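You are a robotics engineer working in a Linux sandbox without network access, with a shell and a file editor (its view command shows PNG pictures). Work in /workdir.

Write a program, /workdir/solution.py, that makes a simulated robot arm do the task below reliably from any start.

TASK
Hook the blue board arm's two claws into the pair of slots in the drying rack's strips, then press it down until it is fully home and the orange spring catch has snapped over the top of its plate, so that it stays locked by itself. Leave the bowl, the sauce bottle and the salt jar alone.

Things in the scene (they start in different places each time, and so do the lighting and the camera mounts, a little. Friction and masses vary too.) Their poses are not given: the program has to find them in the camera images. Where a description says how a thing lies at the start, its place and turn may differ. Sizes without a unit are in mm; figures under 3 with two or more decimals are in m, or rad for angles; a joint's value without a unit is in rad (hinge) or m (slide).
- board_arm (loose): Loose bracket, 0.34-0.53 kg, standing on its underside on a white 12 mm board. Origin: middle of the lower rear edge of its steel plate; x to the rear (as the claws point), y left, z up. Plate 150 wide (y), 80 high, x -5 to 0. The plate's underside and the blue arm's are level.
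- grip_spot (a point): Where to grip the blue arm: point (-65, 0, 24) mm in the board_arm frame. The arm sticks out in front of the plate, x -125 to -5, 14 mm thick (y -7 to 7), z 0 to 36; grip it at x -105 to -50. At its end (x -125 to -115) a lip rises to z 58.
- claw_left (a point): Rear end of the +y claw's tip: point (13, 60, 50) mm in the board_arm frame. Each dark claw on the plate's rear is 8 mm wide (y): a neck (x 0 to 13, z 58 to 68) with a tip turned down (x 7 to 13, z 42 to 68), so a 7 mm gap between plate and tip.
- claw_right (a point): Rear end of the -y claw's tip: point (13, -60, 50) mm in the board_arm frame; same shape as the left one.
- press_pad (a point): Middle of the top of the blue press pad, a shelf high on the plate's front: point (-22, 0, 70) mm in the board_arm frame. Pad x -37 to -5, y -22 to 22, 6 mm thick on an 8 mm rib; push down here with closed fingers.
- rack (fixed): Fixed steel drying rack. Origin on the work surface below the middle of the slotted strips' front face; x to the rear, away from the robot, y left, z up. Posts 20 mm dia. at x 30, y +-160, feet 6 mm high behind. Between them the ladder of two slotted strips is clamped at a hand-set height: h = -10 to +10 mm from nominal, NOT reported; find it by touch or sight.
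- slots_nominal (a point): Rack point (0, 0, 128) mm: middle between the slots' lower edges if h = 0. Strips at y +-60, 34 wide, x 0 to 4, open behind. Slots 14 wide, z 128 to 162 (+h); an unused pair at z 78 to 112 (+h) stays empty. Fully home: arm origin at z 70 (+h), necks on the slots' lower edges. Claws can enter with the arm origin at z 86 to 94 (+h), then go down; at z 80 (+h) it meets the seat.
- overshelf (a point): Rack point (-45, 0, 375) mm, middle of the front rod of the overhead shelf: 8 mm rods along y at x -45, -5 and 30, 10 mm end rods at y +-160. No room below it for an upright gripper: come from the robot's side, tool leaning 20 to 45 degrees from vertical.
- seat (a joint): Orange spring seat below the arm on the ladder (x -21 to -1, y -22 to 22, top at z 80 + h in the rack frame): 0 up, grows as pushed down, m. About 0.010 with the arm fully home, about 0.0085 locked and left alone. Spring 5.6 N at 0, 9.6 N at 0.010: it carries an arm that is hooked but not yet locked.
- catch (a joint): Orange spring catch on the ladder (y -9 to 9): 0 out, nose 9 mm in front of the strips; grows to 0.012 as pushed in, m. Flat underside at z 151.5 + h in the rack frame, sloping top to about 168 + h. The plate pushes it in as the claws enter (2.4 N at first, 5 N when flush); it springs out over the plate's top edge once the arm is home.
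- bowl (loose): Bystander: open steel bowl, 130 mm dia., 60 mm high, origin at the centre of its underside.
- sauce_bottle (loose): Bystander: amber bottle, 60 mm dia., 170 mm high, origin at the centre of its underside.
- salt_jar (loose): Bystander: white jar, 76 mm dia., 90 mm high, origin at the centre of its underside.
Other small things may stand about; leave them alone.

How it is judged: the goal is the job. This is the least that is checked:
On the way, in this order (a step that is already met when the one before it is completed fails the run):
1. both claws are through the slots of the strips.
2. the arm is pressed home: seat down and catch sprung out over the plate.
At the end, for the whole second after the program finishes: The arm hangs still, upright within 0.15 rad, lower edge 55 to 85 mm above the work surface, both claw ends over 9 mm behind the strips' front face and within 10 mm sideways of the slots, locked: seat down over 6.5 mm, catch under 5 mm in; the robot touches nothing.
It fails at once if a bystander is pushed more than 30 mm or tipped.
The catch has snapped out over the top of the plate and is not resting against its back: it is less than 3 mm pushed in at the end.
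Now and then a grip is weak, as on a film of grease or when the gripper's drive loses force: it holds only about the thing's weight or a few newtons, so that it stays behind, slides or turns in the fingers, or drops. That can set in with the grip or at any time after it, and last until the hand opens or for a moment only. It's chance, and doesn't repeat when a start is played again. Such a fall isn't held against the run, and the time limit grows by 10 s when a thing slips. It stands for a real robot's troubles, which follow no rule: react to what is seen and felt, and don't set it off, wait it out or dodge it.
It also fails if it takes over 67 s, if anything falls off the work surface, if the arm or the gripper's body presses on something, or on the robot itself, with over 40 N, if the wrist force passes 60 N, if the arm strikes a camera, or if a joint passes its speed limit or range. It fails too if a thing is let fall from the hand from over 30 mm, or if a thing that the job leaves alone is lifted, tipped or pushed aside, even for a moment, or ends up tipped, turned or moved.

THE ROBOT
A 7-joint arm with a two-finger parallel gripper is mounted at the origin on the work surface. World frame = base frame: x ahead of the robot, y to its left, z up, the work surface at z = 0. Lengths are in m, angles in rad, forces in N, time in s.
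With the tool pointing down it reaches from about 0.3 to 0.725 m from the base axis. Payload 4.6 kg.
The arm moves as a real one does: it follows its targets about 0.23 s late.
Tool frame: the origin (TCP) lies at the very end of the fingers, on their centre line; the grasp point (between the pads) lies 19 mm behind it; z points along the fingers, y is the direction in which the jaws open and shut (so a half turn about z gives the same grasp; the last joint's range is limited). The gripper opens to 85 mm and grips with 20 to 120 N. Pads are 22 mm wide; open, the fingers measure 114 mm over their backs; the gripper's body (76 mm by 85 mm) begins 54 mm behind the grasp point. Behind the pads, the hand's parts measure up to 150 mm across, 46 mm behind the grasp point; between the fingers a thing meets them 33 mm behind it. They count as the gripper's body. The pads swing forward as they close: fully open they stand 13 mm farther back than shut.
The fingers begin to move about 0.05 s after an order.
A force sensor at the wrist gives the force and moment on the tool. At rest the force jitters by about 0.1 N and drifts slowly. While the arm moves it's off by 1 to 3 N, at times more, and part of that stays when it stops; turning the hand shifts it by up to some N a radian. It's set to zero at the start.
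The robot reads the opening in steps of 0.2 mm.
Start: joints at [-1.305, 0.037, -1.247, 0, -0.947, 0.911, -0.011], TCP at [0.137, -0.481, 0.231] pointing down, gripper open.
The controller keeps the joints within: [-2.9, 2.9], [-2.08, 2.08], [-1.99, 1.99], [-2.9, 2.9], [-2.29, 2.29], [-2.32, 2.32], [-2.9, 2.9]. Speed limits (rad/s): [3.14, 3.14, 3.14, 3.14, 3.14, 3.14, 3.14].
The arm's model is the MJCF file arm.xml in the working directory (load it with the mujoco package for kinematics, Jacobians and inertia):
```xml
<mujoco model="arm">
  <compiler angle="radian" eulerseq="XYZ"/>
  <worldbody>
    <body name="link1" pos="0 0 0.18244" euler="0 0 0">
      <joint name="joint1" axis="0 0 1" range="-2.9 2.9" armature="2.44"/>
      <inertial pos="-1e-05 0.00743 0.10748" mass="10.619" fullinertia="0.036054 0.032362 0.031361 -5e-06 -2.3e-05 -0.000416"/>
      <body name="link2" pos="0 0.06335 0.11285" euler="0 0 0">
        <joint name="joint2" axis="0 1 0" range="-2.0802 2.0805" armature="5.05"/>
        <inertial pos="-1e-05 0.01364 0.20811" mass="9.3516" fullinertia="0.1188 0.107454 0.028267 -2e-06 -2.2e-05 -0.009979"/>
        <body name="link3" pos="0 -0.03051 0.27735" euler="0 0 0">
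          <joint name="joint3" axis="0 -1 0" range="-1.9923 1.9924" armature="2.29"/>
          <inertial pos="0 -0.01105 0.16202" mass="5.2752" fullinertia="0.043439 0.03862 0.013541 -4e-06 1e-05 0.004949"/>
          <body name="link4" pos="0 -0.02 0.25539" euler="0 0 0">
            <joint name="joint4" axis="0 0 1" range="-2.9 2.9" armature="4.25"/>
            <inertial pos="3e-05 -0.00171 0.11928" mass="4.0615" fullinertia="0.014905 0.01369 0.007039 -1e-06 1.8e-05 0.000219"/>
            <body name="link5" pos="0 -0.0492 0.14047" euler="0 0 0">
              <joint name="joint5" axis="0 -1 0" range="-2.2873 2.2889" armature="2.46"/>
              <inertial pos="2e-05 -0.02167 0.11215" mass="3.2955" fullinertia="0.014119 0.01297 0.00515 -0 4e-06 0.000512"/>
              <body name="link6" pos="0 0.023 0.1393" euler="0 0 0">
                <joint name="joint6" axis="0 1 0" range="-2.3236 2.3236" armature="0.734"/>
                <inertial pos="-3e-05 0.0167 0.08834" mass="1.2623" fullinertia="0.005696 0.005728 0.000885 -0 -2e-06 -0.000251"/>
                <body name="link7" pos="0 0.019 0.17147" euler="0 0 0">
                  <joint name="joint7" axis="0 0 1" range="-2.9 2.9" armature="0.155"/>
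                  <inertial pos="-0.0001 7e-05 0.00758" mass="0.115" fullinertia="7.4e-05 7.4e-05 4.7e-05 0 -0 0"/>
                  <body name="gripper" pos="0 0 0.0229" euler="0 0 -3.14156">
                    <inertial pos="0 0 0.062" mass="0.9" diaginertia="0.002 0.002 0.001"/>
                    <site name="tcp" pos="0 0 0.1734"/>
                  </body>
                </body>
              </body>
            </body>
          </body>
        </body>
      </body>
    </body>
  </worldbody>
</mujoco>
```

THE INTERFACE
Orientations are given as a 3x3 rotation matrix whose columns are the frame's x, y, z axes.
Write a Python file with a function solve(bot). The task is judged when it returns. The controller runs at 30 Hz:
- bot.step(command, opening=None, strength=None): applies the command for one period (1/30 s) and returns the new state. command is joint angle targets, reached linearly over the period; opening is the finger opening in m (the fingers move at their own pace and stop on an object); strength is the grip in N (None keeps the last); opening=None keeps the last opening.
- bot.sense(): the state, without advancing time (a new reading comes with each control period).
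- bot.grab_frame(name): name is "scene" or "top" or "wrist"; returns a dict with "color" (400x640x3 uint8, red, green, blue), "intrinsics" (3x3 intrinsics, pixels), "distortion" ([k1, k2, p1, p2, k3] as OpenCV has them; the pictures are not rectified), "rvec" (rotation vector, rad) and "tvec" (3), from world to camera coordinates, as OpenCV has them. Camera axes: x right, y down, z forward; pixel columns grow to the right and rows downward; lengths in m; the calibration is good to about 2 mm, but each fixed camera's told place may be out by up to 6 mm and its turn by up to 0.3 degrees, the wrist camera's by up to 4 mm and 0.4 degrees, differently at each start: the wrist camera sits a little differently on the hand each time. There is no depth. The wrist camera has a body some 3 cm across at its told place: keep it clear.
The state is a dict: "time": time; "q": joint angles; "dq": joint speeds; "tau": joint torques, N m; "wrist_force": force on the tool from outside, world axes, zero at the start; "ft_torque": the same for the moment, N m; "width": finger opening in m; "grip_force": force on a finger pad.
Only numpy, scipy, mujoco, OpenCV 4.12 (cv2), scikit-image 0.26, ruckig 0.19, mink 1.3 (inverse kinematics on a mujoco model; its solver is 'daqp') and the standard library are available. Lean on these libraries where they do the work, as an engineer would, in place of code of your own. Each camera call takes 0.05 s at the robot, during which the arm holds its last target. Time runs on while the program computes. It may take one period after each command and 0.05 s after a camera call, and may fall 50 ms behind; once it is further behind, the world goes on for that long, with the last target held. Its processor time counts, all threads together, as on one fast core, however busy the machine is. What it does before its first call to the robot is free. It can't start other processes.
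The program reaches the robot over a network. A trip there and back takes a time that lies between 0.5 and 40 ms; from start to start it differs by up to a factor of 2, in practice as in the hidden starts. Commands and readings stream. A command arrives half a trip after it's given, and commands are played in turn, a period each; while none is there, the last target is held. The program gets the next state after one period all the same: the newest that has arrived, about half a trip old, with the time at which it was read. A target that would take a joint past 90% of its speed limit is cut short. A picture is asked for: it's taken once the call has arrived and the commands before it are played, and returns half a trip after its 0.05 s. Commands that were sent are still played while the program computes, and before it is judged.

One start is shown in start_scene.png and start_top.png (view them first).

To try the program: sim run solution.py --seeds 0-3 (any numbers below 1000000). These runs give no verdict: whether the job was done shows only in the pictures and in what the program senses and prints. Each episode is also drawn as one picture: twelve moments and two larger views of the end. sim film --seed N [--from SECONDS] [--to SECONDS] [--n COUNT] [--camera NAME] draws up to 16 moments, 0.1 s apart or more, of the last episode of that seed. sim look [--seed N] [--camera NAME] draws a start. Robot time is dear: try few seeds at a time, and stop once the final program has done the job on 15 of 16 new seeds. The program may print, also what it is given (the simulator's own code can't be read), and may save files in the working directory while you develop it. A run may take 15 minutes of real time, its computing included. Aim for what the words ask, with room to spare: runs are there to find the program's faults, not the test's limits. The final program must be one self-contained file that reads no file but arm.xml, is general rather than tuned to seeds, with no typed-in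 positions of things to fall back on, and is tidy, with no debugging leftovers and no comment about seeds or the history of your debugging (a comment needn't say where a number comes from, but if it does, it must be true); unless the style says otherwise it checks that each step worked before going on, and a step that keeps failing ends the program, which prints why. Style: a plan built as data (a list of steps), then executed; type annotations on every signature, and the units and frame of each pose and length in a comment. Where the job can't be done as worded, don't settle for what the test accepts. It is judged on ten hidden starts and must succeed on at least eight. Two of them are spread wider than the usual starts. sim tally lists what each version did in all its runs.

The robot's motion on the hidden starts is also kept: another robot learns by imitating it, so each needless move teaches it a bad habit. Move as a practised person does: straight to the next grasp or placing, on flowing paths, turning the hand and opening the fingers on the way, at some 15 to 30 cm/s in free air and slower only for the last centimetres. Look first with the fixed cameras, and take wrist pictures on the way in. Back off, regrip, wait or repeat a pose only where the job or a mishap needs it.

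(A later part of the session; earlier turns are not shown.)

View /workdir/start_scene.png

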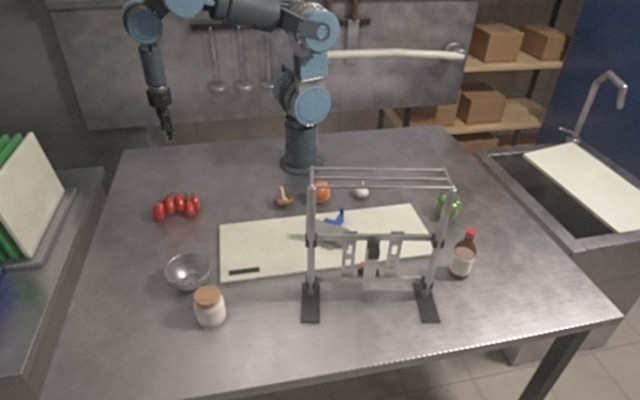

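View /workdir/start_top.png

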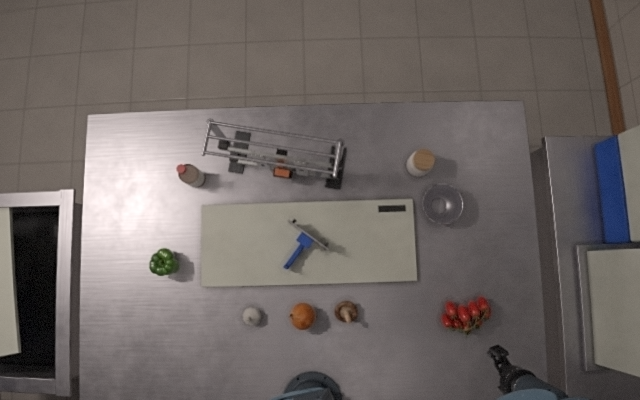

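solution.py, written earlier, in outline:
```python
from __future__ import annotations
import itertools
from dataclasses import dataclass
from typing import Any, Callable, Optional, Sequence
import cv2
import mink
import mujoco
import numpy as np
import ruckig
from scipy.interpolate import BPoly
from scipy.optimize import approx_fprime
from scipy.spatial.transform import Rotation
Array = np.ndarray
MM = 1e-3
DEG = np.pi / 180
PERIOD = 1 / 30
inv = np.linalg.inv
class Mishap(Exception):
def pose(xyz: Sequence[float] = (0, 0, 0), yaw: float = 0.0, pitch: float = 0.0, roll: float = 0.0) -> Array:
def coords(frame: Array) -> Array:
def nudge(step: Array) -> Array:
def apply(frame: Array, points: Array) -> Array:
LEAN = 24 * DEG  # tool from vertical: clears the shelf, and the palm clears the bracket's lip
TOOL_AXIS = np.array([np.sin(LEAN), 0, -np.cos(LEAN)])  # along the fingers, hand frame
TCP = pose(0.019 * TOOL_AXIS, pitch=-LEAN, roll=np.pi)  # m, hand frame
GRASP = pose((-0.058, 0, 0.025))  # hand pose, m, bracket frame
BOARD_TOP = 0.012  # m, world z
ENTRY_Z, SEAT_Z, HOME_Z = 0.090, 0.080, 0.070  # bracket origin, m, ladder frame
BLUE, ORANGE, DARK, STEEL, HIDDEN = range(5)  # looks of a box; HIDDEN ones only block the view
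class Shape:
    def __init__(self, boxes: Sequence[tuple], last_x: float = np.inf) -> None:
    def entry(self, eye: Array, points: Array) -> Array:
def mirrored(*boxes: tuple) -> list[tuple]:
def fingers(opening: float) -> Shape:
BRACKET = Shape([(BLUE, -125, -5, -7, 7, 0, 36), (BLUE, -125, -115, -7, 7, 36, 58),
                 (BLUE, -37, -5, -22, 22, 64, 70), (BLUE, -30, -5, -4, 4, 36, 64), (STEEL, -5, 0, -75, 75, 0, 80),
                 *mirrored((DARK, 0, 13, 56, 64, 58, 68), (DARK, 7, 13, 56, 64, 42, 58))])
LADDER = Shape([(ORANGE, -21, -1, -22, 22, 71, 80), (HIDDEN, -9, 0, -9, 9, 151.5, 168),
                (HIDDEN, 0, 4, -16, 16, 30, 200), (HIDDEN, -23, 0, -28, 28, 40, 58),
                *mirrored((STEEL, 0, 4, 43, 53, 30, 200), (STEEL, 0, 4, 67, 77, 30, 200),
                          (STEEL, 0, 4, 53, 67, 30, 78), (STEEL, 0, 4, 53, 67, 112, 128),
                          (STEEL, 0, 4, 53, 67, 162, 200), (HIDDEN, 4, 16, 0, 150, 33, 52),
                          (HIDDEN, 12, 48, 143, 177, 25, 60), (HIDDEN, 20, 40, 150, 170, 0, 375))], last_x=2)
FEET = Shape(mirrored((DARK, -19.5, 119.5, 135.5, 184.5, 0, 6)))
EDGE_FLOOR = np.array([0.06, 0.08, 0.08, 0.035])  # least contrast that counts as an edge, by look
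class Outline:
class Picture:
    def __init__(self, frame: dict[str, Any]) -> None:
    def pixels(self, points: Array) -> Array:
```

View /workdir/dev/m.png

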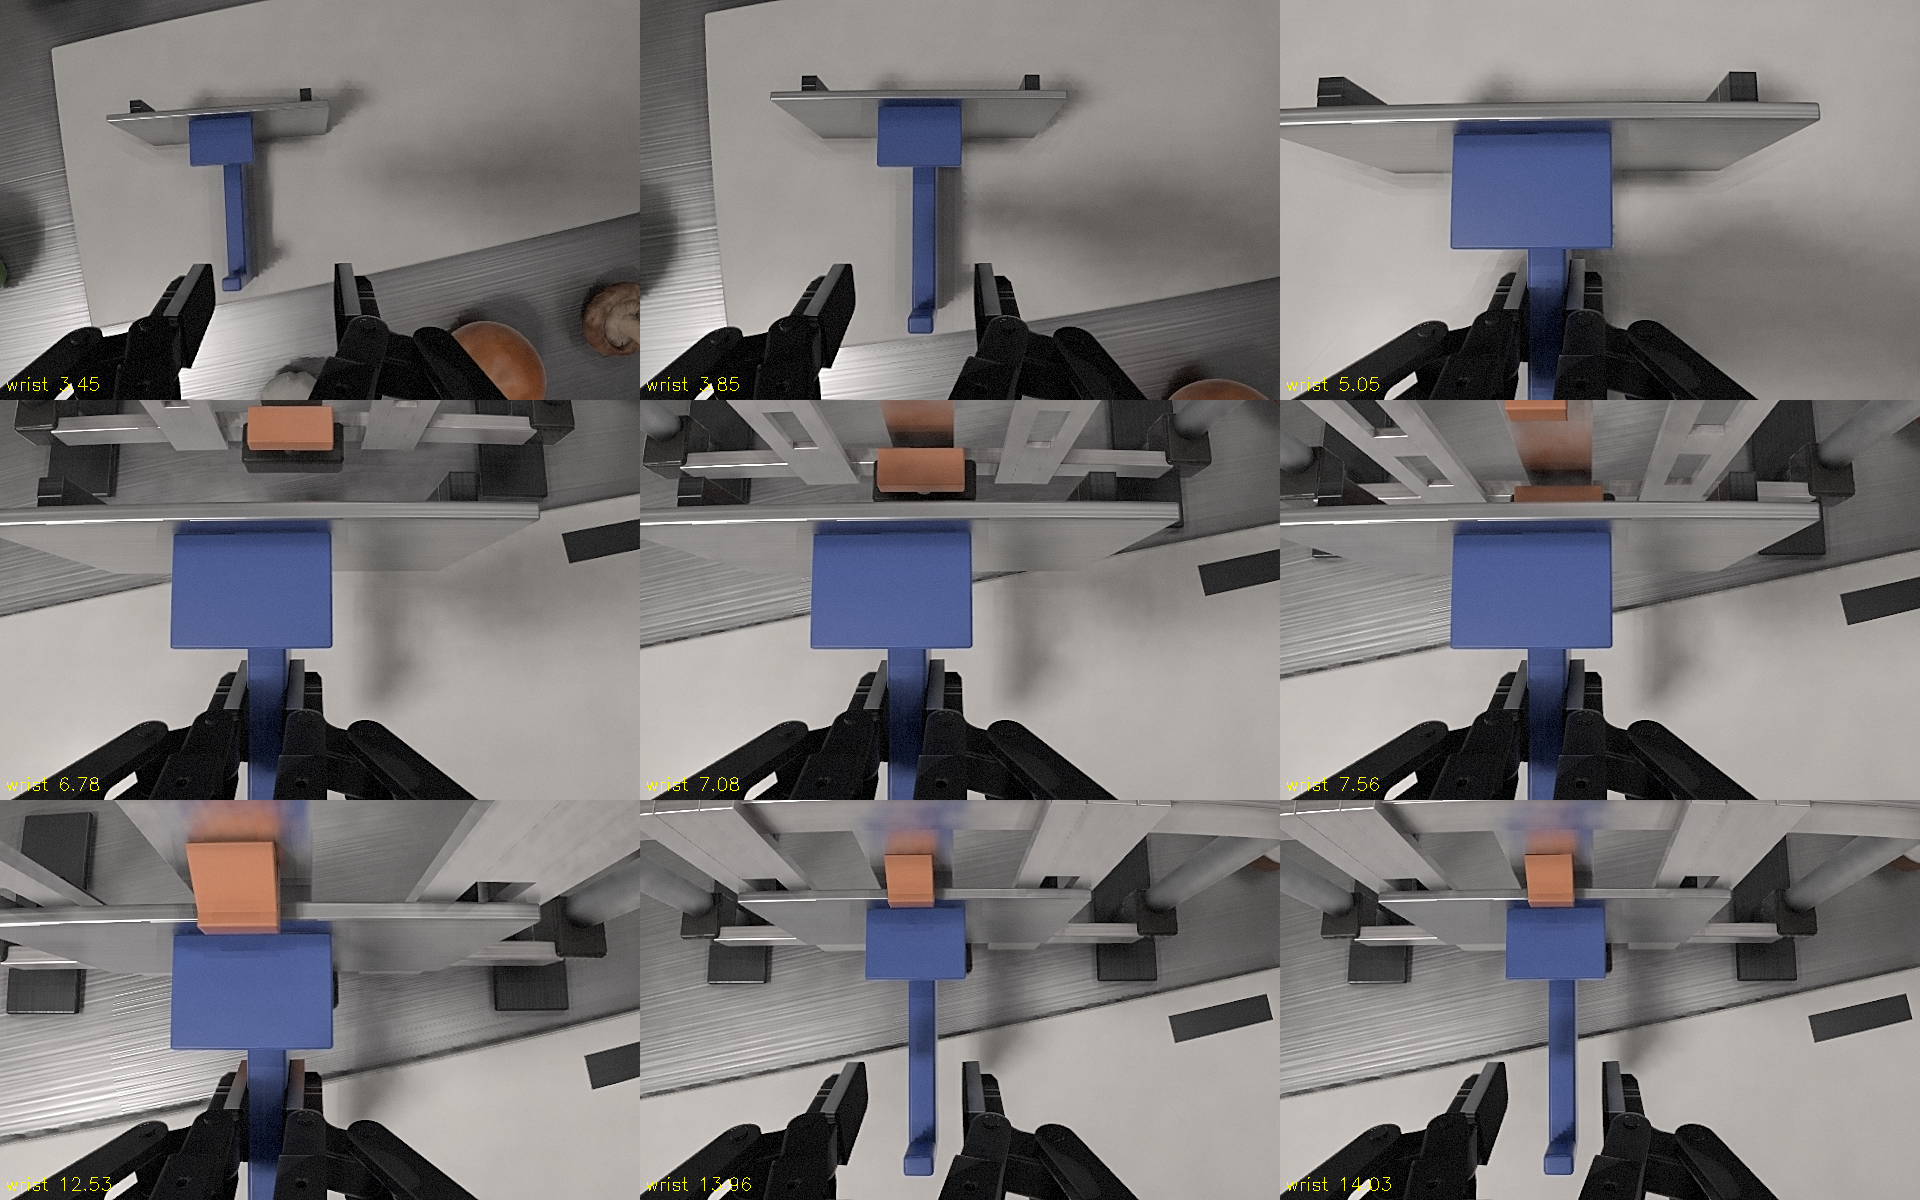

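```bash
cd /workdir; cat > dev/tr.py <<'E'
import sys,pickle;sys.path.insert(0,'/workdir')
from solution import *
np.set_printoptions(suppress=True,precision=2,linewidth=200)
log,fr=pickle.load(open(sys.argv[1],'rb'))
m=mujoco.MjModel.from_xml_path('arm.xml');d=mujoco.MjData(m)
def H(q):
    d.qpos[:]=q;mujoco.mj_kinematics(m,d);T=np.eye(4);T[:3,:3]=d.site_xmat[0].reshape(3,3);T[:3,3]=d.site_xpos[0];return T@inv(TCP)
a,b,k=float(sys.argv[2]),float(sys.argv[3]),int(sys.argv[4])
for i in range(1,len(log),k):
    c,o,s=log[i]
    if a<=s['time']<=b:
        h=H(s['q']);p=log[i-1][2];v=np.linalg.norm(h[:3,3]-H(p['q'])[:3,3])/max(s['time']-p['time'],1e-3)
        print(f"{s['time']:.2f}",(coords(h)*[1e3,1e3,1e3,57.3,57.3,57.3]).round(0),f"v{v:.2f}",(h[:3,:3].T@s['wrist_force']).round(1),h[:3,:3].T@s['ft_torque'],o,round(s['width']*1e3,1),round(s['grip_force']))
E
f=$(ls -t dev/logs/*|head -1); python dev/tr.py $f 0 4.4 4;python dev/tr.py $f 4.4 8 2; python dev/tr.py $f 12.4 15 3
```

View /workdir/pics/film_7_0.png

```text
0.44 [ 137. -481.  250.  -74.   24.    0.] v0.00 [ 0.  -0.4 -0. ] [-0.  0. -0.] 0.05 85.5 0
0.57 [ 137. -481.  251.  -74.   24.    0.] v0.00 [ 0.2 -0.3 -0.4] [-0.02 -0.   -0.01] 0.05 68.6 0
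0.71 [ 140. -479.  250.  -74.   24.    0.] v0.05 [ 0.2 -1.3 -0.2] [-0.03 -0.   -0.02] 0.05 50.5 0
0.84 [ 149. -472.  250.  -73.   23.    0.] v0.12 [ 0.6 -1.   0.2] [-0.05 -0.01 -0.02] 0.05 50.0 0
0.97 [ 167. -458.  249.  -71.   23.    0.] v0.20 [ 0.3 -1.7 -0.6] [-0.05 -0.   -0.01] 0.05 50.0 0
1.11 [ 190. -438.  248.  -68.   22.    0.] v0.25 [-0.1 -0.3 -0.7] [-0.03  0.02 -0.01] 0.05 50.0 0
1.24 [ 215. -412.  246.  -65.   21.    0.] v0.27 [-1.  -1.2 -0.9] [-0.03  0.05 -0.01] 0.05 50.0 0
1.38 [ 238. -384.  245.  -62.   19.    0.] v0.28 [-0.8 -0.4 -1.9] [-0.04  0.06 -0.02] 0.05 50.0 0
1.51 [ 261. -353.  243.  -58.   18.    0.] v0.28 [-0.2 -0.1 -1.1] [-0.04  0.09 -0.01] 0.05 50.0 0
1.64 [ 281. -321.  242.  -55.   17.    0.] v0.28 [-0.6 -0.7  0.7] [-0.03  0.1  -0.01] 0.05 50.0 0
1.77 [ 298. -288.  240.  -51.   16.    0.] v0.29 [-1.7 -1.  -1.5] [-0.05  0.13 -0.02] 0.05 50.0 0
1.91 [ 314. -253.  238.  -48.   14.    0.] v0.29 [-0.3 -1.5 -0.9] [-0.06  0.16 -0.01] 0.05 50.0 0
2.04 [ 328. -218.  236.  -44.   13.    0.] v0.28 [-0.6 -1.  -1.4] [-0.06  0.18 -0.01] 0.05 50.0 0
2.17 [ 340. -182.  235.  -41.   12.    0.] v0.29 [-2.2 -2.5 -1.5] [-0.07  0.21 -0.01] 0.05 50.0 0
2.31 [ 350. -145.  233.  -37.   11.    0.] v0.29 [-2.3 -1.3 -0.5] [-0.07  0.22 -0.02] 0.05 50.0 0
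2.44 [ 358. -108.  230.  -34.    9.   -0.] v0.28 [-2.2 -1.4 -2.4] [-0.07  0.26 -0.01] 0.05 50.0 0
2.58 [364. -71. 228. -31.   8.  -0.] v0.28 [-2.4 -2.7 -1.1] [-0.08  0.27 -0.02] 0.05 50.0 0
2.71 [370. -33. 225. -28.   7.  -0.] v0.28 [-2.6 -1.8 -2.4] [-0.08  0.3  -0.02] 0.05 50.0 0
2.84 [374.   4. 223. -24.   6.   0.] v0.28 [-2.5 -2.6 -1.5] [-0.09  0.31 -0.01] 0.05 50.0 0
2.98 [377.  42. 219. -21.   5.   0.] v0.29 [-2.4 -2.5 -1.5] [-0.08  0.34 -0.01] 0.05 50.0 0
3.11 [378.  79. 214. -18.   4.  -0.] v0.28 [-2.5 -1.1 -1.7] [-0.1   0.37 -0.01] 0.05 50.0 0
3.24 [380. 116. 207. -15.   2.  -0.] v0.29 [-2.9 -2.7 -1.1] [-0.09  0.38 -0.01] 0.05 50.0 0
3.38 [383. 152. 194. -12.   1.   0.] v0.28 [-4.3 -2.8 -1.5] [-0.05  0.41  0.01] 0.05 50.0 0
3.58 [392. 185. 162. -10.   0.   0.] v0.17 [-3.9 -2.1 -1.5] [-0.05  0.43  0.02] 0.05 50.0 0
3.72 [398. 192. 142.  -9.   0.   0.] v0.17 [-4.1 -2.4 -2.1] [-0.08  0.43  0.  ] 0.05 50.0 0
3.92 [408. 194. 113.  -8.   0.   0.] v0.13 [-3.6 -2.  -2.9] [-0.07  0.44  0.01] 0.05 50.0 0
4.05 [414. 192.  98.  -8.   0.   0.] v0.12 [-3.8 -2.4 -1.6] [-0.09  0.43  0.01] 0.05 50.0 0
4.18 [422. 191.  82.  -8.   0.   0.] v0.14 [-3.6 -3.2 -1.8] [-0.09  0.43  0.  ] 0.05 50.0 0
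4.32 [430. 189.  65.  -8.   0.   0.] v0.14 [-3.8 -2.2 -2. ] [-0.09  0.43  0.  ] 0.05 50.0 0
4.45 [436. 188.  50.  -8.   0.   0.] v0.10 [-3.3 -2.  -2.6] [-0.09  0.42  0.  ] 0.05 50.0 0
4.52 [438. 187.  45.  -8.   0.   0.] v0.07 [-3.7 -2.5 -2.3] [-0.1   0.43  0.  ] 0.05 50.0 0
4.58 [439. 187.  42.  -8.   0.   0.] v0.05 [-3.5 -2.4 -2.1] [-0.1   0.42 -0.01] 0.05 50.0 0
4.65 [440. 187.  40.  -8.   0.   0.] v0.03 [-3.6 -2.3 -2. ] [-0.09  0.43 -0.  ] 0.05 50.0 0
4.72 [440. 187.  39.  -8.   0.   0.] v0.02 [-3.9 -2.4 -1.7] [-0.08  0.43  0.  ] 0.0 50.0 0
4.78 [441. 187.  38.  -8.   0.   0.] v0.01 [-4.  -2.6 -2.2] [-0.09  0.42 -0.  ] 0.0 41.7 0
4.85 [441. 187.  37.  -8.   0.   0.] v0.01 [-3.7 -2.8 -2.1] [-0.09  0.43 -0.01] 0.0 31.7 0
4.92 [441. 187.  37.  -8.   0.   0.] v0.00 [-3.6 -2.1 -1.7] [-0.08  0.43  0.  ] 0.0 21.8 0
4.98 [441. 187.  37.  -8.  -0.   0.] v0.01 [-5.5 -3.6 13.7] [-0.2  -0.16 -0.03] 0.0 12.7 92
5.12 [441. 187.  37.  -8.  -0.   0.] v0.00 [-7.  -2.3  5.7] [0.12 0.4  0.06] 0.0 12.5 108
5.18 [441. 187.  37.  -8.  -0.   0.] v0.00 [-6.3 -2.   3.7] [0.12 0.45 0.06] 0.0 12.5 108
5.25 [441. 187.  37.  -8.  -0.   0.] v0.00 [-4.  -2.4 -4.2] [0.13 0.62 0.07] 0.0 12.5 107
5.32 [441. 186.  38.  -8.   0.   0.] v0.02 [-3.9 -2.5 -7. ] [-0.1   0.91 -0.  ] 0.0 12.5 107
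5.38 [442. 185.  41.  -8.   0.  -0.] v0.05 [-3.9 -1.7 -6.3] [-0.06  0.91  0.02] 0.0 12.5 107
5.45 [442. 183.  45.  -8.   0.  -0.] v0.08 [-4.4 -1.9 -6. ] [-0.04  0.92  0.03] 0.0 12.5 107
5.52 [444. 180.  51.  -8.   0.  -0.] v0.12 [-4.7 -2.5 -5.3] [-0.02  0.91  0.04] 0.0 12.5 107
5.58 [446. 173.  58.  -9.   0.   0.] v0.15 [-4.6 -1.8 -5.5] [-0.04  0.89  0.04] 0.0 12.5 107
5.65 [448. 165.  65.  -9.   0.   0.] v0.17 [-4.6 -1.9 -5.1] [-0.05  0.88  0.03] 0.0 12.5 107
5.72 [452. 155.  71.  -9.   0.  -0.] v0.19 [-3.3 -2.7 -5.2] [-0.05  0.86  0.02] 0.0 12.5 107
5.78 [455. 144.  77.  -9.   0.  -0.] v0.20 [-3.4 -3.1 -5. ] [-0.07  0.87  0.01] 0.0 12.5 107
5.85 [459. 132.  83.  -9.   0.  -0.] v0.21 [-3.5 -2.4 -5.9] [-0.07  0.85  0.01] 0.0 12.5 107
5.92 [463. 119.  88.  -9.   0.  -0.] v0.21 [-3.1 -2.7 -5.1] [-0.09  0.85 -0.01] 0.0 12.5 107
5.98 [467. 106.  92. -10.   0.  -0.] v0.21 [-3.4 -1.7 -5. ] [-0.07  0.86  0.01] 0.0 12.5 107
6.05 [471.  93.  97. -10.   0.  -0.] v0.22 [-3.6 -2.2 -5.3] [-0.08  0.85  0.01] 0.0 12.5 107
6.12 [475.  80. 100. -10.   0.  -0.] v0.22 [-4.2 -2.3 -5.7] [-0.11  0.88 -0.01] 0.0 12.5 107
6.18 [480.  67. 103. -10.   0.  -0.] v0.22 [-4.1 -2.7 -4.9] [-0.09  0.87 -0.01] 0.0 12.5 107
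6.25 [485.  54. 107. -10.   0.  -0.] v0.22 [-4.6 -2.8 -5.7] [-0.09  0.9  -0.01] 0.0 12.5 107
6.32 [491.  41. 110. -11.   0.  -0.] v0.22 [-4.6 -3.3 -4.8] [-0.1   0.86 -0.01] 0.0 12.5 107
6.38 [497.  28. 112. -11.   0.  -0.] v0.22 [-4.  -3.  -5.6] [-0.12  0.87 -0.01] 0.0 12.5 107
6.45 [504.  16. 114. -11.   0.  -0.] v0.21 [-4.2 -2.5 -5.9] [-0.12  0.88 -0.03] 0.0 12.5 107
6.52 [513.   5. 116. -11.   0.  -0.] v0.21 [-4.8 -4.  -6.2] [-0.15  0.88 -0.03] 0.0 12.5 107
6.58 [522.  -4. 118. -11.   0.  -0.] v0.20 [-4.1 -3.5 -5.8] [-0.13  0.84 -0.04] 0.0 12.5 107
6.65 [532. -11. 119. -11.   0.  -0.] v0.18 [-2.5 -3.  -5.9] [-0.13  0.81 -0.03] 0.0 12.5 107
6.72 [542. -16. 119. -11.   0.  -0.] v0.15 [-2.6 -3.2 -5.2] [-0.12  0.8  -0.03] 0.0 12.5 107
6.85 [555. -23. 120. -12.  -0.  -0.] v0.09 [-2.3 -2.5 -5.2] [-0.1   0.8  -0.01] 0.0 12.5 107
6.92 [559. -24. 120. -12.  -0.  -0.] v0.06 [-4.  -2.6 -5.2] [-0.09  0.83 -0.01] 0.0 12.5 107
6.98 [563. -26. 120. -12.   0.  -0.] v0.06 [-3.7 -2.4 -5.6] [-0.09  0.86 -0.01] 0.0 12.5 107
7.12 [570. -27. 119. -12.  -0.  -0.] v0.05 [-3.6 -2.1 -5.4] [-0.08  0.84 -0.  ] 0.0 12.5 107
7.18 [573. -28. 119. -12.  -0.  -0.] v0.04 [-3.8 -2.  -5.5] [-0.08  0.84 -0.  ] 0.0 12.5 107
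7.25 [575. -29. 119. -12.  -0.  -0.] v0.04 [-3.8 -2.3 -6.5] [-0.1   0.88 -0.  ] 0.0 12.5 107
7.32 [578. -29. 118. -12.  -0.  -0.] v0.04 [-3.5 -2.5 -5.9] [-0.1   0.86 -0.01] 0.0 12.5 107
7.38 [580. -30. 118. -12.  -0.  -0.] v0.05 [-3.4 -2.6 -5.6] [-0.08  0.85 -0.  ] 0.0 12.5 107
7.45 [584. -30. 118. -12.  -0.  -0.] v0.05 [-3.5 -2.3 -5.9] [-0.1   0.86 -0.02] 0.0 12.5 107
7.59 [590. -32. 118. -12.  -0.  -0.] v0.05 [-3.3 -2.2 -6. ] [-0.08  0.84  0.  ] 0.0 12.5 107
7.66 [593. -32. 118. -12.  -0.  -0.] v0.03 [-3.5 -2.2 -5.8] [-0.09  0.85 -0.01] 0.0 12.5 107
7.72 [595. -33. 117. -12.  -0.  -0.] v0.03 [-4.1 -2.2 -6.2] [-0.08  0.87 -0.  ] 0.0 12.5 107
7.79 [597. -33. 117. -12.  -0.  -0.] v0.04 [-3.5 -1.9 -5.9] [-0.08  0.86 -0.  ] 0.0 12.5 107
7.86 [600. -34. 117. -12.  -0.  -0.] v0.04 [-3.  -2.4 -5.3] [-0.09  0.83 -0.  ] 0.0 12.5 107
7.92 [602. -34. 118. -12.  -0.  -0.] v0.03 [-3.5 -2.  -5.5] [-0.1   0.84 -0.  ] 0.0 12.5 107
7.99 [603. -34. 117. -12.  -0.  -0.] v0.02 [-3.8 -2.8 -5.8] [-0.09  0.84 -0.01] 0.0 12.5 107
12.46 [626. -39.  97. -12.  -0.  -0.] v0.00 [-15.1  -3.5   5.6] [ 0.03  1.52 -0.01] 0.0 12.5 109
12.62 [627. -39.  97. -12.  -0.   0.] v0.01 [-4.  -2.6 -1.8] [-0.1   0.46 -0.02] 0.04 16.0 0
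12.72 [627. -39.  98. -12.  -0.   0.] v0.00 [-3.6 -2.1 -1.6] [-0.09  0.41 -0.01] 0.04 30.7 0
12.82 [627. -39.  98. -12.  -0.   0.] v0.00 [-3.3 -2.2 -1.8] [-0.08  0.41 -0.  ] 0.04 39.9 0
12.93 [627. -39.  98. -12.  -0.   0.] v0.00 [-3.4 -2.4 -1.9] [-0.08  0.41 -0.01] 0.04 39.9 0
13.03 [627. -39.  98. -12.  -0.   0.] v0.01 [-3.2 -2.8 -2. ] [-0.09  0.42 -0.02] 0.04 39.9 0
13.12 [626. -39. 100. -12.  -0.   0.] v0.03 [-3.3 -2.4 -1.7] [-0.09  0.4  -0.01] 0.04 39.9 0
13.22 [623. -39. 106. -12.  -0.   0.] v0.08 [-3.4 -2.9 -2.2] [-0.09  0.42 -0.01] 0.04 39.9 0
13.32 [618. -38. 116. -12.  -0.  -0.] v0.13 [-3.2 -2.9 -2.2] [-0.09  0.43 -0.01] 0.04 39.9 0
13.43 [613. -36. 129. -12.  -0.  -0.] v0.15 [-3.4 -1.6 -1.2] [-0.09  0.42 -0.  ] 0.04 39.9 0
13.53 [607. -35. 142. -12.  -0.   0.] v0.13 [-4.  -1.9 -1.6] [-0.07  0.42 -0.01] 0.04 39.9 0
13.62 [603. -34. 151. -12.  -0.   0.] v0.09 [-3.9 -2.7 -1.9] [-0.1   0.41 -0.01] 0.04 39.9 0
13.72 [601. -34. 157. -12.  -0.   0.] v0.04 [-4.  -2.4 -1.7] [-0.09  0.42 -0.01] 0.04 39.9 0
13.82 [600. -33. 159. -12.  -0.   0.] v0.02 [-3.7 -2.4 -1.6] [-0.09  0.41 -0.01] 0.04 39.9 0
```

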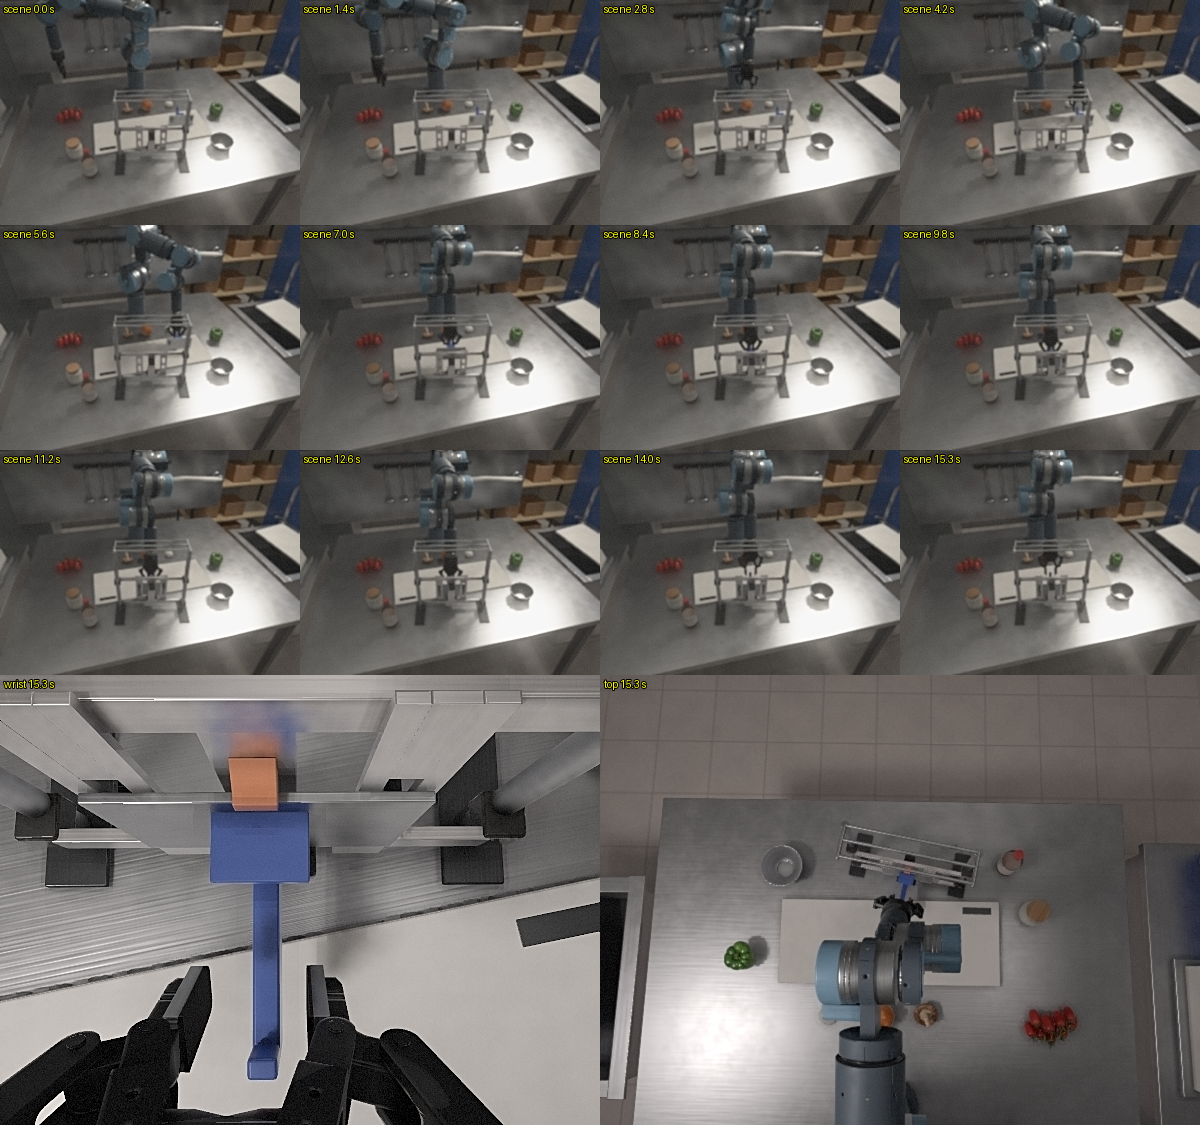

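```bash
cd /workdir; mkdir -p dev/tops; for s in $(seq 4 43); do p=$(sim look --seed $s --camera top | awk '{print $2}'); mv $p dev/tops/$s.png; done; cat > dev/t2.py <<'E'
import sys,pickle,glob,time;sys.path.insert(0,'.')
from solution import *
np.set_printoptions(suppress=True,precision=3)
F=pickle.load(open(sorted(glob.glob('dev/cap_*.pkl'))[1],'rb'))['top']
T=[]
for k in range(4,44):
    F['color']=cv2.imread(f'dev/tops/{k}.png')[:,:,::-1].copy();p=Picture(F);s=Scene();print(k,end=' ');s.survey(p);print(coords(s.bracket)[[0,1,3]],s.rack)
    im=cv2.resize(F['color'][:,:,::-1],None,fx=1,fy=1)
    for sh,fr in s.placed(np.zeros(17),p.camera,np.eye(4)).items():
        for u in p.pixels(apply(fr,p.outline(sh,fr).points))[::3]: im[int(round(u[1])),int(round(u[0]))]=(0,255,0)
    T.append(im[90:320,130:490])
cv2.imwrite('dev/m.png',np.vstack([np.hstack(T[i:i+5]) for i in range(0,40,5)]))
E
python dev/t2.py | grep survey
```

View /workdir/dev/m.png

```text
4 survey (0.957049486461251, 0.9325058184639257) [ 0.477  0.035  0.012  0.117 -0.    -0.   ] [ 0.683  0.091  0.    -0.139]
5 survey (0.9620253164556963, 0.9847677075399848) [ 0.528  0.181  0.012 -0.403 -0.     0.   ] [ 0.712 -0.007  0.    -0.073]
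6 survey (0.9102682701202589, 0.9414893617021276) [ 0.521 -0.125  0.012  0.189 -0.    -0.   ] [ 0.676  0.102  0.    -0.053]
7 survey (0.9438405797101449, 0.9561011904761907) [ 0.547 -0.115  0.012 -0.601 -0.    -0.   ] [ 0.681  0.115  0.    -0.12 ]
8 survey (0.9807516040329972, 0.9587786259541984) [ 0.556 -0.022  0.012 -0.17  -0.    -0.   ] [ 0.704 -0.035  0.     0.101]
9 survey (0.9915413533834587, 0.9766917293233083) [ 0.534 -0.035  0.012 -0.186  0.    -0.   ] [ 0.693 -0.016  0.     0.103]
10 survey (0.9343482397716458, 0.9503759398496241) [ 0.497  0.199  0.012  0.198 -0.     0.   ] [ 0.699 -0.055  0.    -0.098]
11 survey (0.9771646051379638, 0.6136363636363636) [ 0.538 -0.069  0.012  0.057 -0.     0.   ] [ 0.692 -0.021  0.    -0.164]
12 survey (0.9853345554537121, 0.9826415094339622) [ 0.533  0.183  0.012  0.645 -0.     0.   ] [ 0.704  0.031  0.    -0.114]
Traceback (most recent call last):
  File "/workdir/dev/t2.py", line 7, in <module>
    F['color']=cv2.imread(f'dev/tops/{k}.png')[:,:,::-1].copy();p=Picture(F);s=Scene();print(k,end=' ');s.survey(p);print(coords(s.bracket)[[0,1,3]],s.rack)
                                                                                                        ~~~~~~~~^^^
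  File "/workdir/solution.py", line 373, in survey
    raise Mishap("the top camera does not show the blue arm and the orange seat")
solution.Mishap: the top camera does not show the blue arm and the orange seat
```

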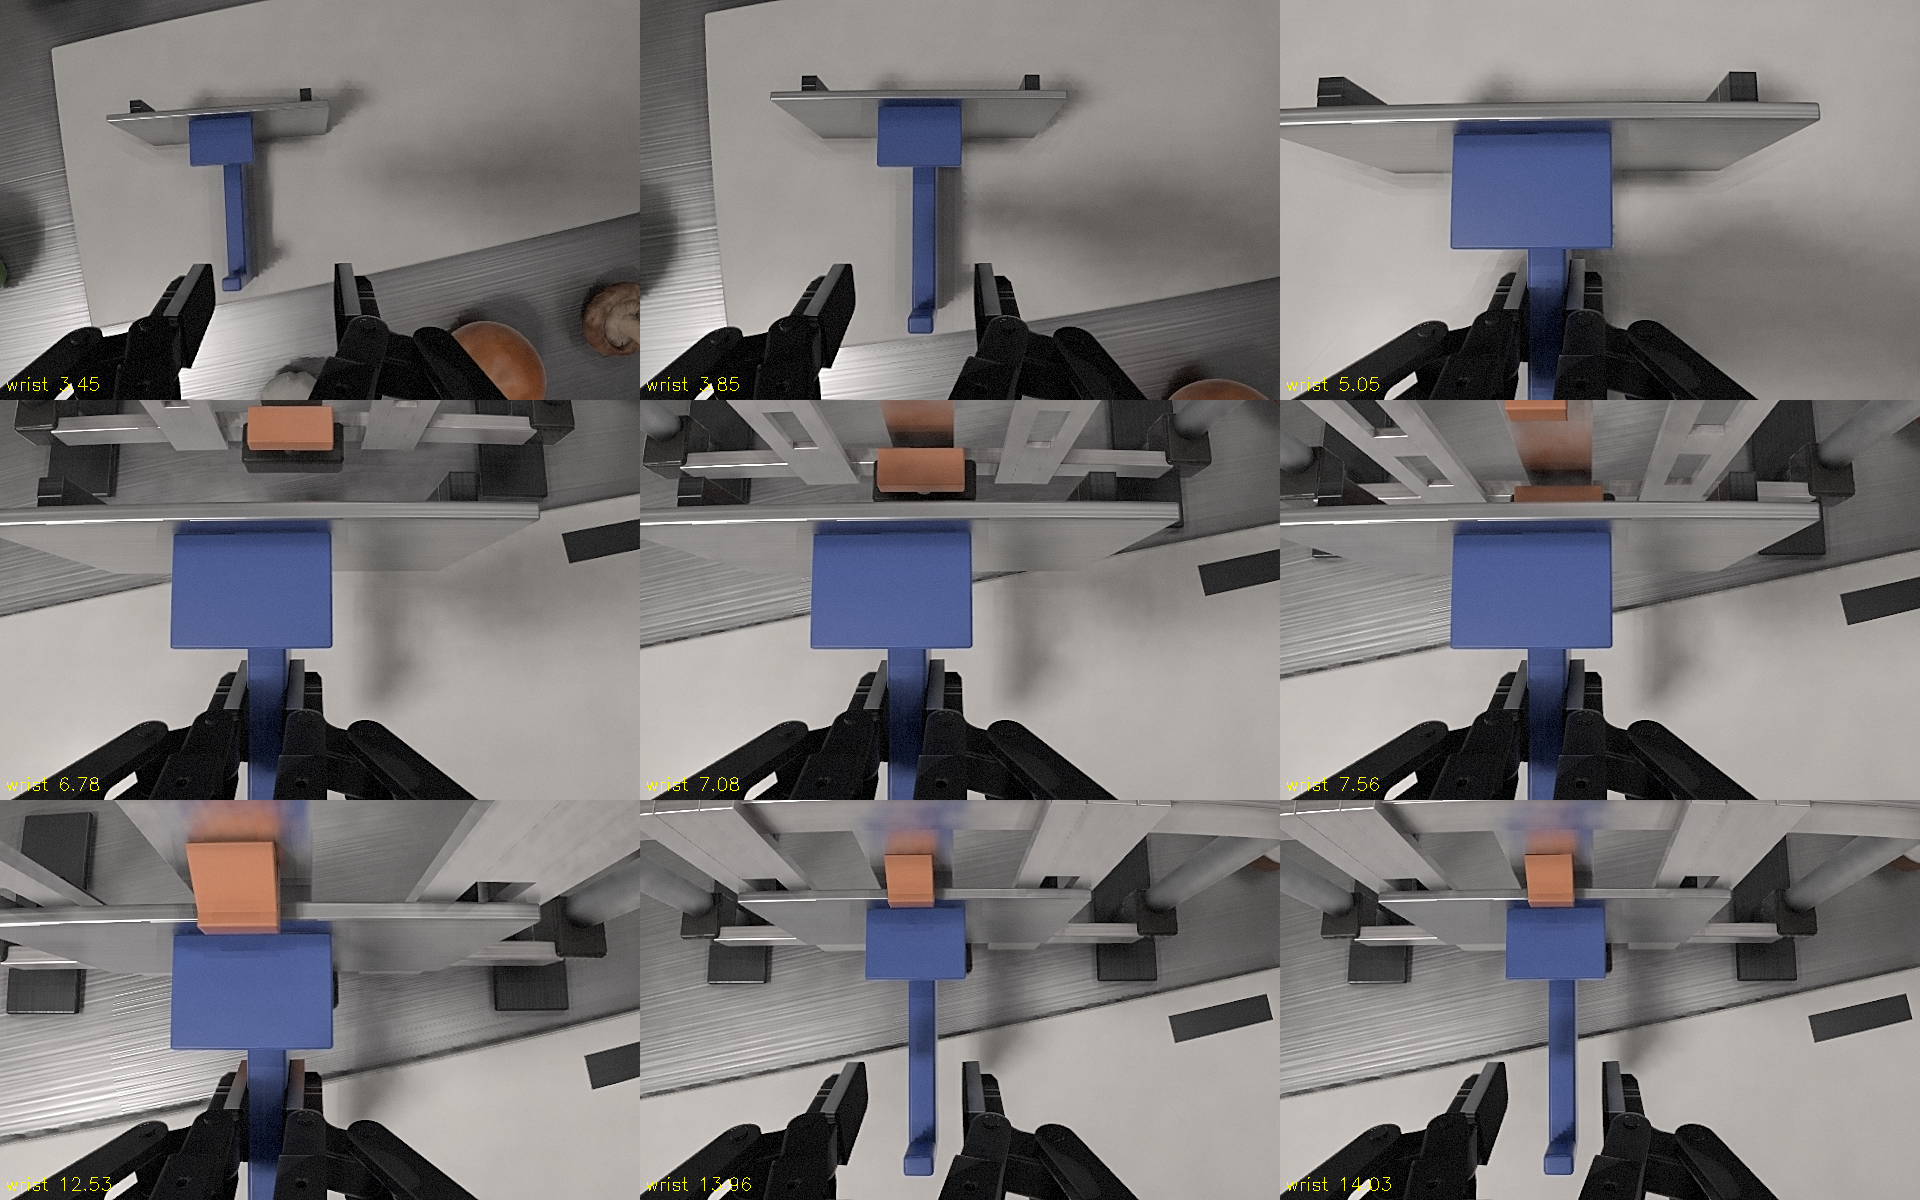

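```bash
cd /workdir; cat > dev/t3.py <<'E'
import sys,pickle,glob,time;sys.path.insert(0,'.')
from solution import *
np.set_printoptions(suppress=True,precision=3)
F=pickle.load(open(sorted(glob.glob('dev/cap_*.pkl'))[1],'rb'))['top']
T=[]
for k in range(4,44):
    F['color']=cv2.imread(f'dev/tops/{k}.png')[:,:,::-1].copy();p=Picture(F)
    print(k,[(c[:2].round(2),round(a*1e6)) for c,a in p.blobs(BLUE,.06) if abs(c[1])<.5],[(c[:2].round(2),round(a*1e6)) for c,a in p.blobs(ORANGE,.08) if c[0]>.5 and abs(c[1])<.2])
    if k in (11,13):
        m=np.dstack([p.mask(BLUE),p.mask(ORANGE),p.mask(ORANGE)]).astype(np.uint8)*255
        T.append(np.hstack([cv2.resize(a[100:300,170:430],None,fx=3.5,fy=3.5,interpolation=cv2.INTER_CUBIC) for a in (F['color'][:,:,::-1],m)]))
cv2.imwrite('dev/m.png',np.vstack(T))
E
python dev/t3.py
```

View /workdir/dev/m.png

```text
4 [(array([0.43, 0.03]), 2022)] [(array([0.7, 0.1]), 142), (array([0.67, 0.09]), 1091)]
5 [(array([0.48, 0.2 ]), 2232)] [(array([ 0.7 , -0.01]), 1304)]
6 [(array([ 0.5 , -0.13]), 796)] [(array([0.67, 0.1 ]), 1135)]
7 [(array([ 0.51, -0.09]), 2589)] [(array([0.67, 0.12]), 896)]
8 [(array([ 0.51, -0.01]), 1967)] [(array([ 1.13, -0.04]), 47862), (array([ 0.69, -0.04]), 1339)]
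9 [(array([ 0.49, -0.03]), 2131)] [(array([ 0.68, -0.02]), 1481)]
10 [(array([0.46, 0.19]), 1756)] [(array([ 0.69, -0.05]), 1171)]
11 [(array([ 0.49, -0.07]), 2031)] [(array([ 0.7 , -0.02]), 373), (array([ 0.67, -0.02]), 1029)]
12 [(array([0.5 , 0.16]), 2644)] [(array([0.69, 0.03]), 1144)]
13 [(array([0.57, 0.23]), 284)] [(array([ 0.71, -0.07]), 1002)]
14 [(array([0.45, 0.09]), 2644)] [(array([ 1.14, -0.04]), 46416), (array([ 0.7 , -0.06]), 160), (array([ 0.67, -0.06]), 1180)]
15 [(array([0.52, 0.07]), 2168)] [(array([0.68, 0.01]), 612)]
16 [(array([0.48, 0.06]), 2836)] [(array([0.67, 0.03]), 1393)]
17 [(array([ 0.55, -0.19]), 1894)] [(array([ 0.69, -0.14]), 1260)]
18 [(array([ 0.53, -0.18]), 2698)] [(array([0.74, 0.13]), 239), (array([0.71, 0.12]), 940)]
19 [(array([0.51, 0.19]), 1958)] [(array([0.67, 0.07]), 905)]
20 [(array([ 0.48, -0.06]), 2168)] [(array([0.7 , 0.05]), 1570)]
21 [(array([0.54, 0.  ]), 723)] [(array([0.72, 0.01]), 523)]
22 [(array([0.51, 0.05]), 2662)] [(array([ 0.68, -0.12]), 1047)]
23 [(array([0.53, 0.03]), 2561)] [(array([ 0.67, -0.07]), 985)]
24 [(array([0.49, 0.24]), 2049)] [(array([ 0.66, -0.08]), 887)]
25 [(array([ 0.52, -0.23]), 1528)] [(array([ 0.69, -0.1 ]), 514)]
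26 [(array([ 0.54, -0.16]), 1583)] [(array([ 1.15, -0.03]), 45635), (array([ 0.7 , -0.06]), 1171)]
27 [(array([0.46, 0.19]), 2415)] [(array([ 1.15, -0.04]), 44536), (array([0.7 , 0.07]), 949)]
28 [(array([0.46, 0.01]), 2516)] [(array([0.68, 0.17]), 958)]
29 [(array([ 0.52, -0.23]), 2653)] [(array([ 0.68, -0.07]), 1384)]
30 [(array([ 0.46, -0.07]), 2104)] [(array([ 0.69, -0.06]), 1224)]
31 [(array([ 0.5 , -0.09]), 2506)] [(array([ 0.65, -0.05]), 1570)]
32 [(array([ 0.49, -0.03]), 2141)] [(array([0.69, 0.1 ]), 364), (array([0.66, 0.09]), 1126)]
33 [(array([0.55, 0.09]), 2314)] [(array([0.72, 0.05]), 248), (array([0.69, 0.04]), 1206)]
34 [(array([0.5 , 0.03]), 1884)] [(array([0.63, 0.12]), 772)]
35 [(array([0.49, 0.06]), 1336)] [(array([ 0.65, -0.01]), 940)]
36 [(array([ 0.45, -0.14]), 2314)] []
37 [(array([ 0.56, -0.2 ]), 2689)] [(array([ 0.71, -0.07]), 1366)]
38 [(array([ 0.47, -0.03]), 1244), (array([ 0.41, -0.02]), 476)] [(array([ 0.67, -0.06]), 1126)]
39 [(array([ 0.47, -0.  ]), 2589)] [(array([0.69, 0.04]), 1455)]
40 [(array([0.51, 0.09]), 1253)] [(array([ 0.72, -0.06]), 1579)]
41 [(array([0.53, 0.02]), 521)] []
42 [(array([0.51, 0.03]), 2314)] [(array([0.68, 0.06]), 656)]
43 [(array([ 0.46, -0.08]), 2378)] [(array([ 1.19, -0.19]), 57104), (array([ 0.71, -0.05]), 1623)]
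```

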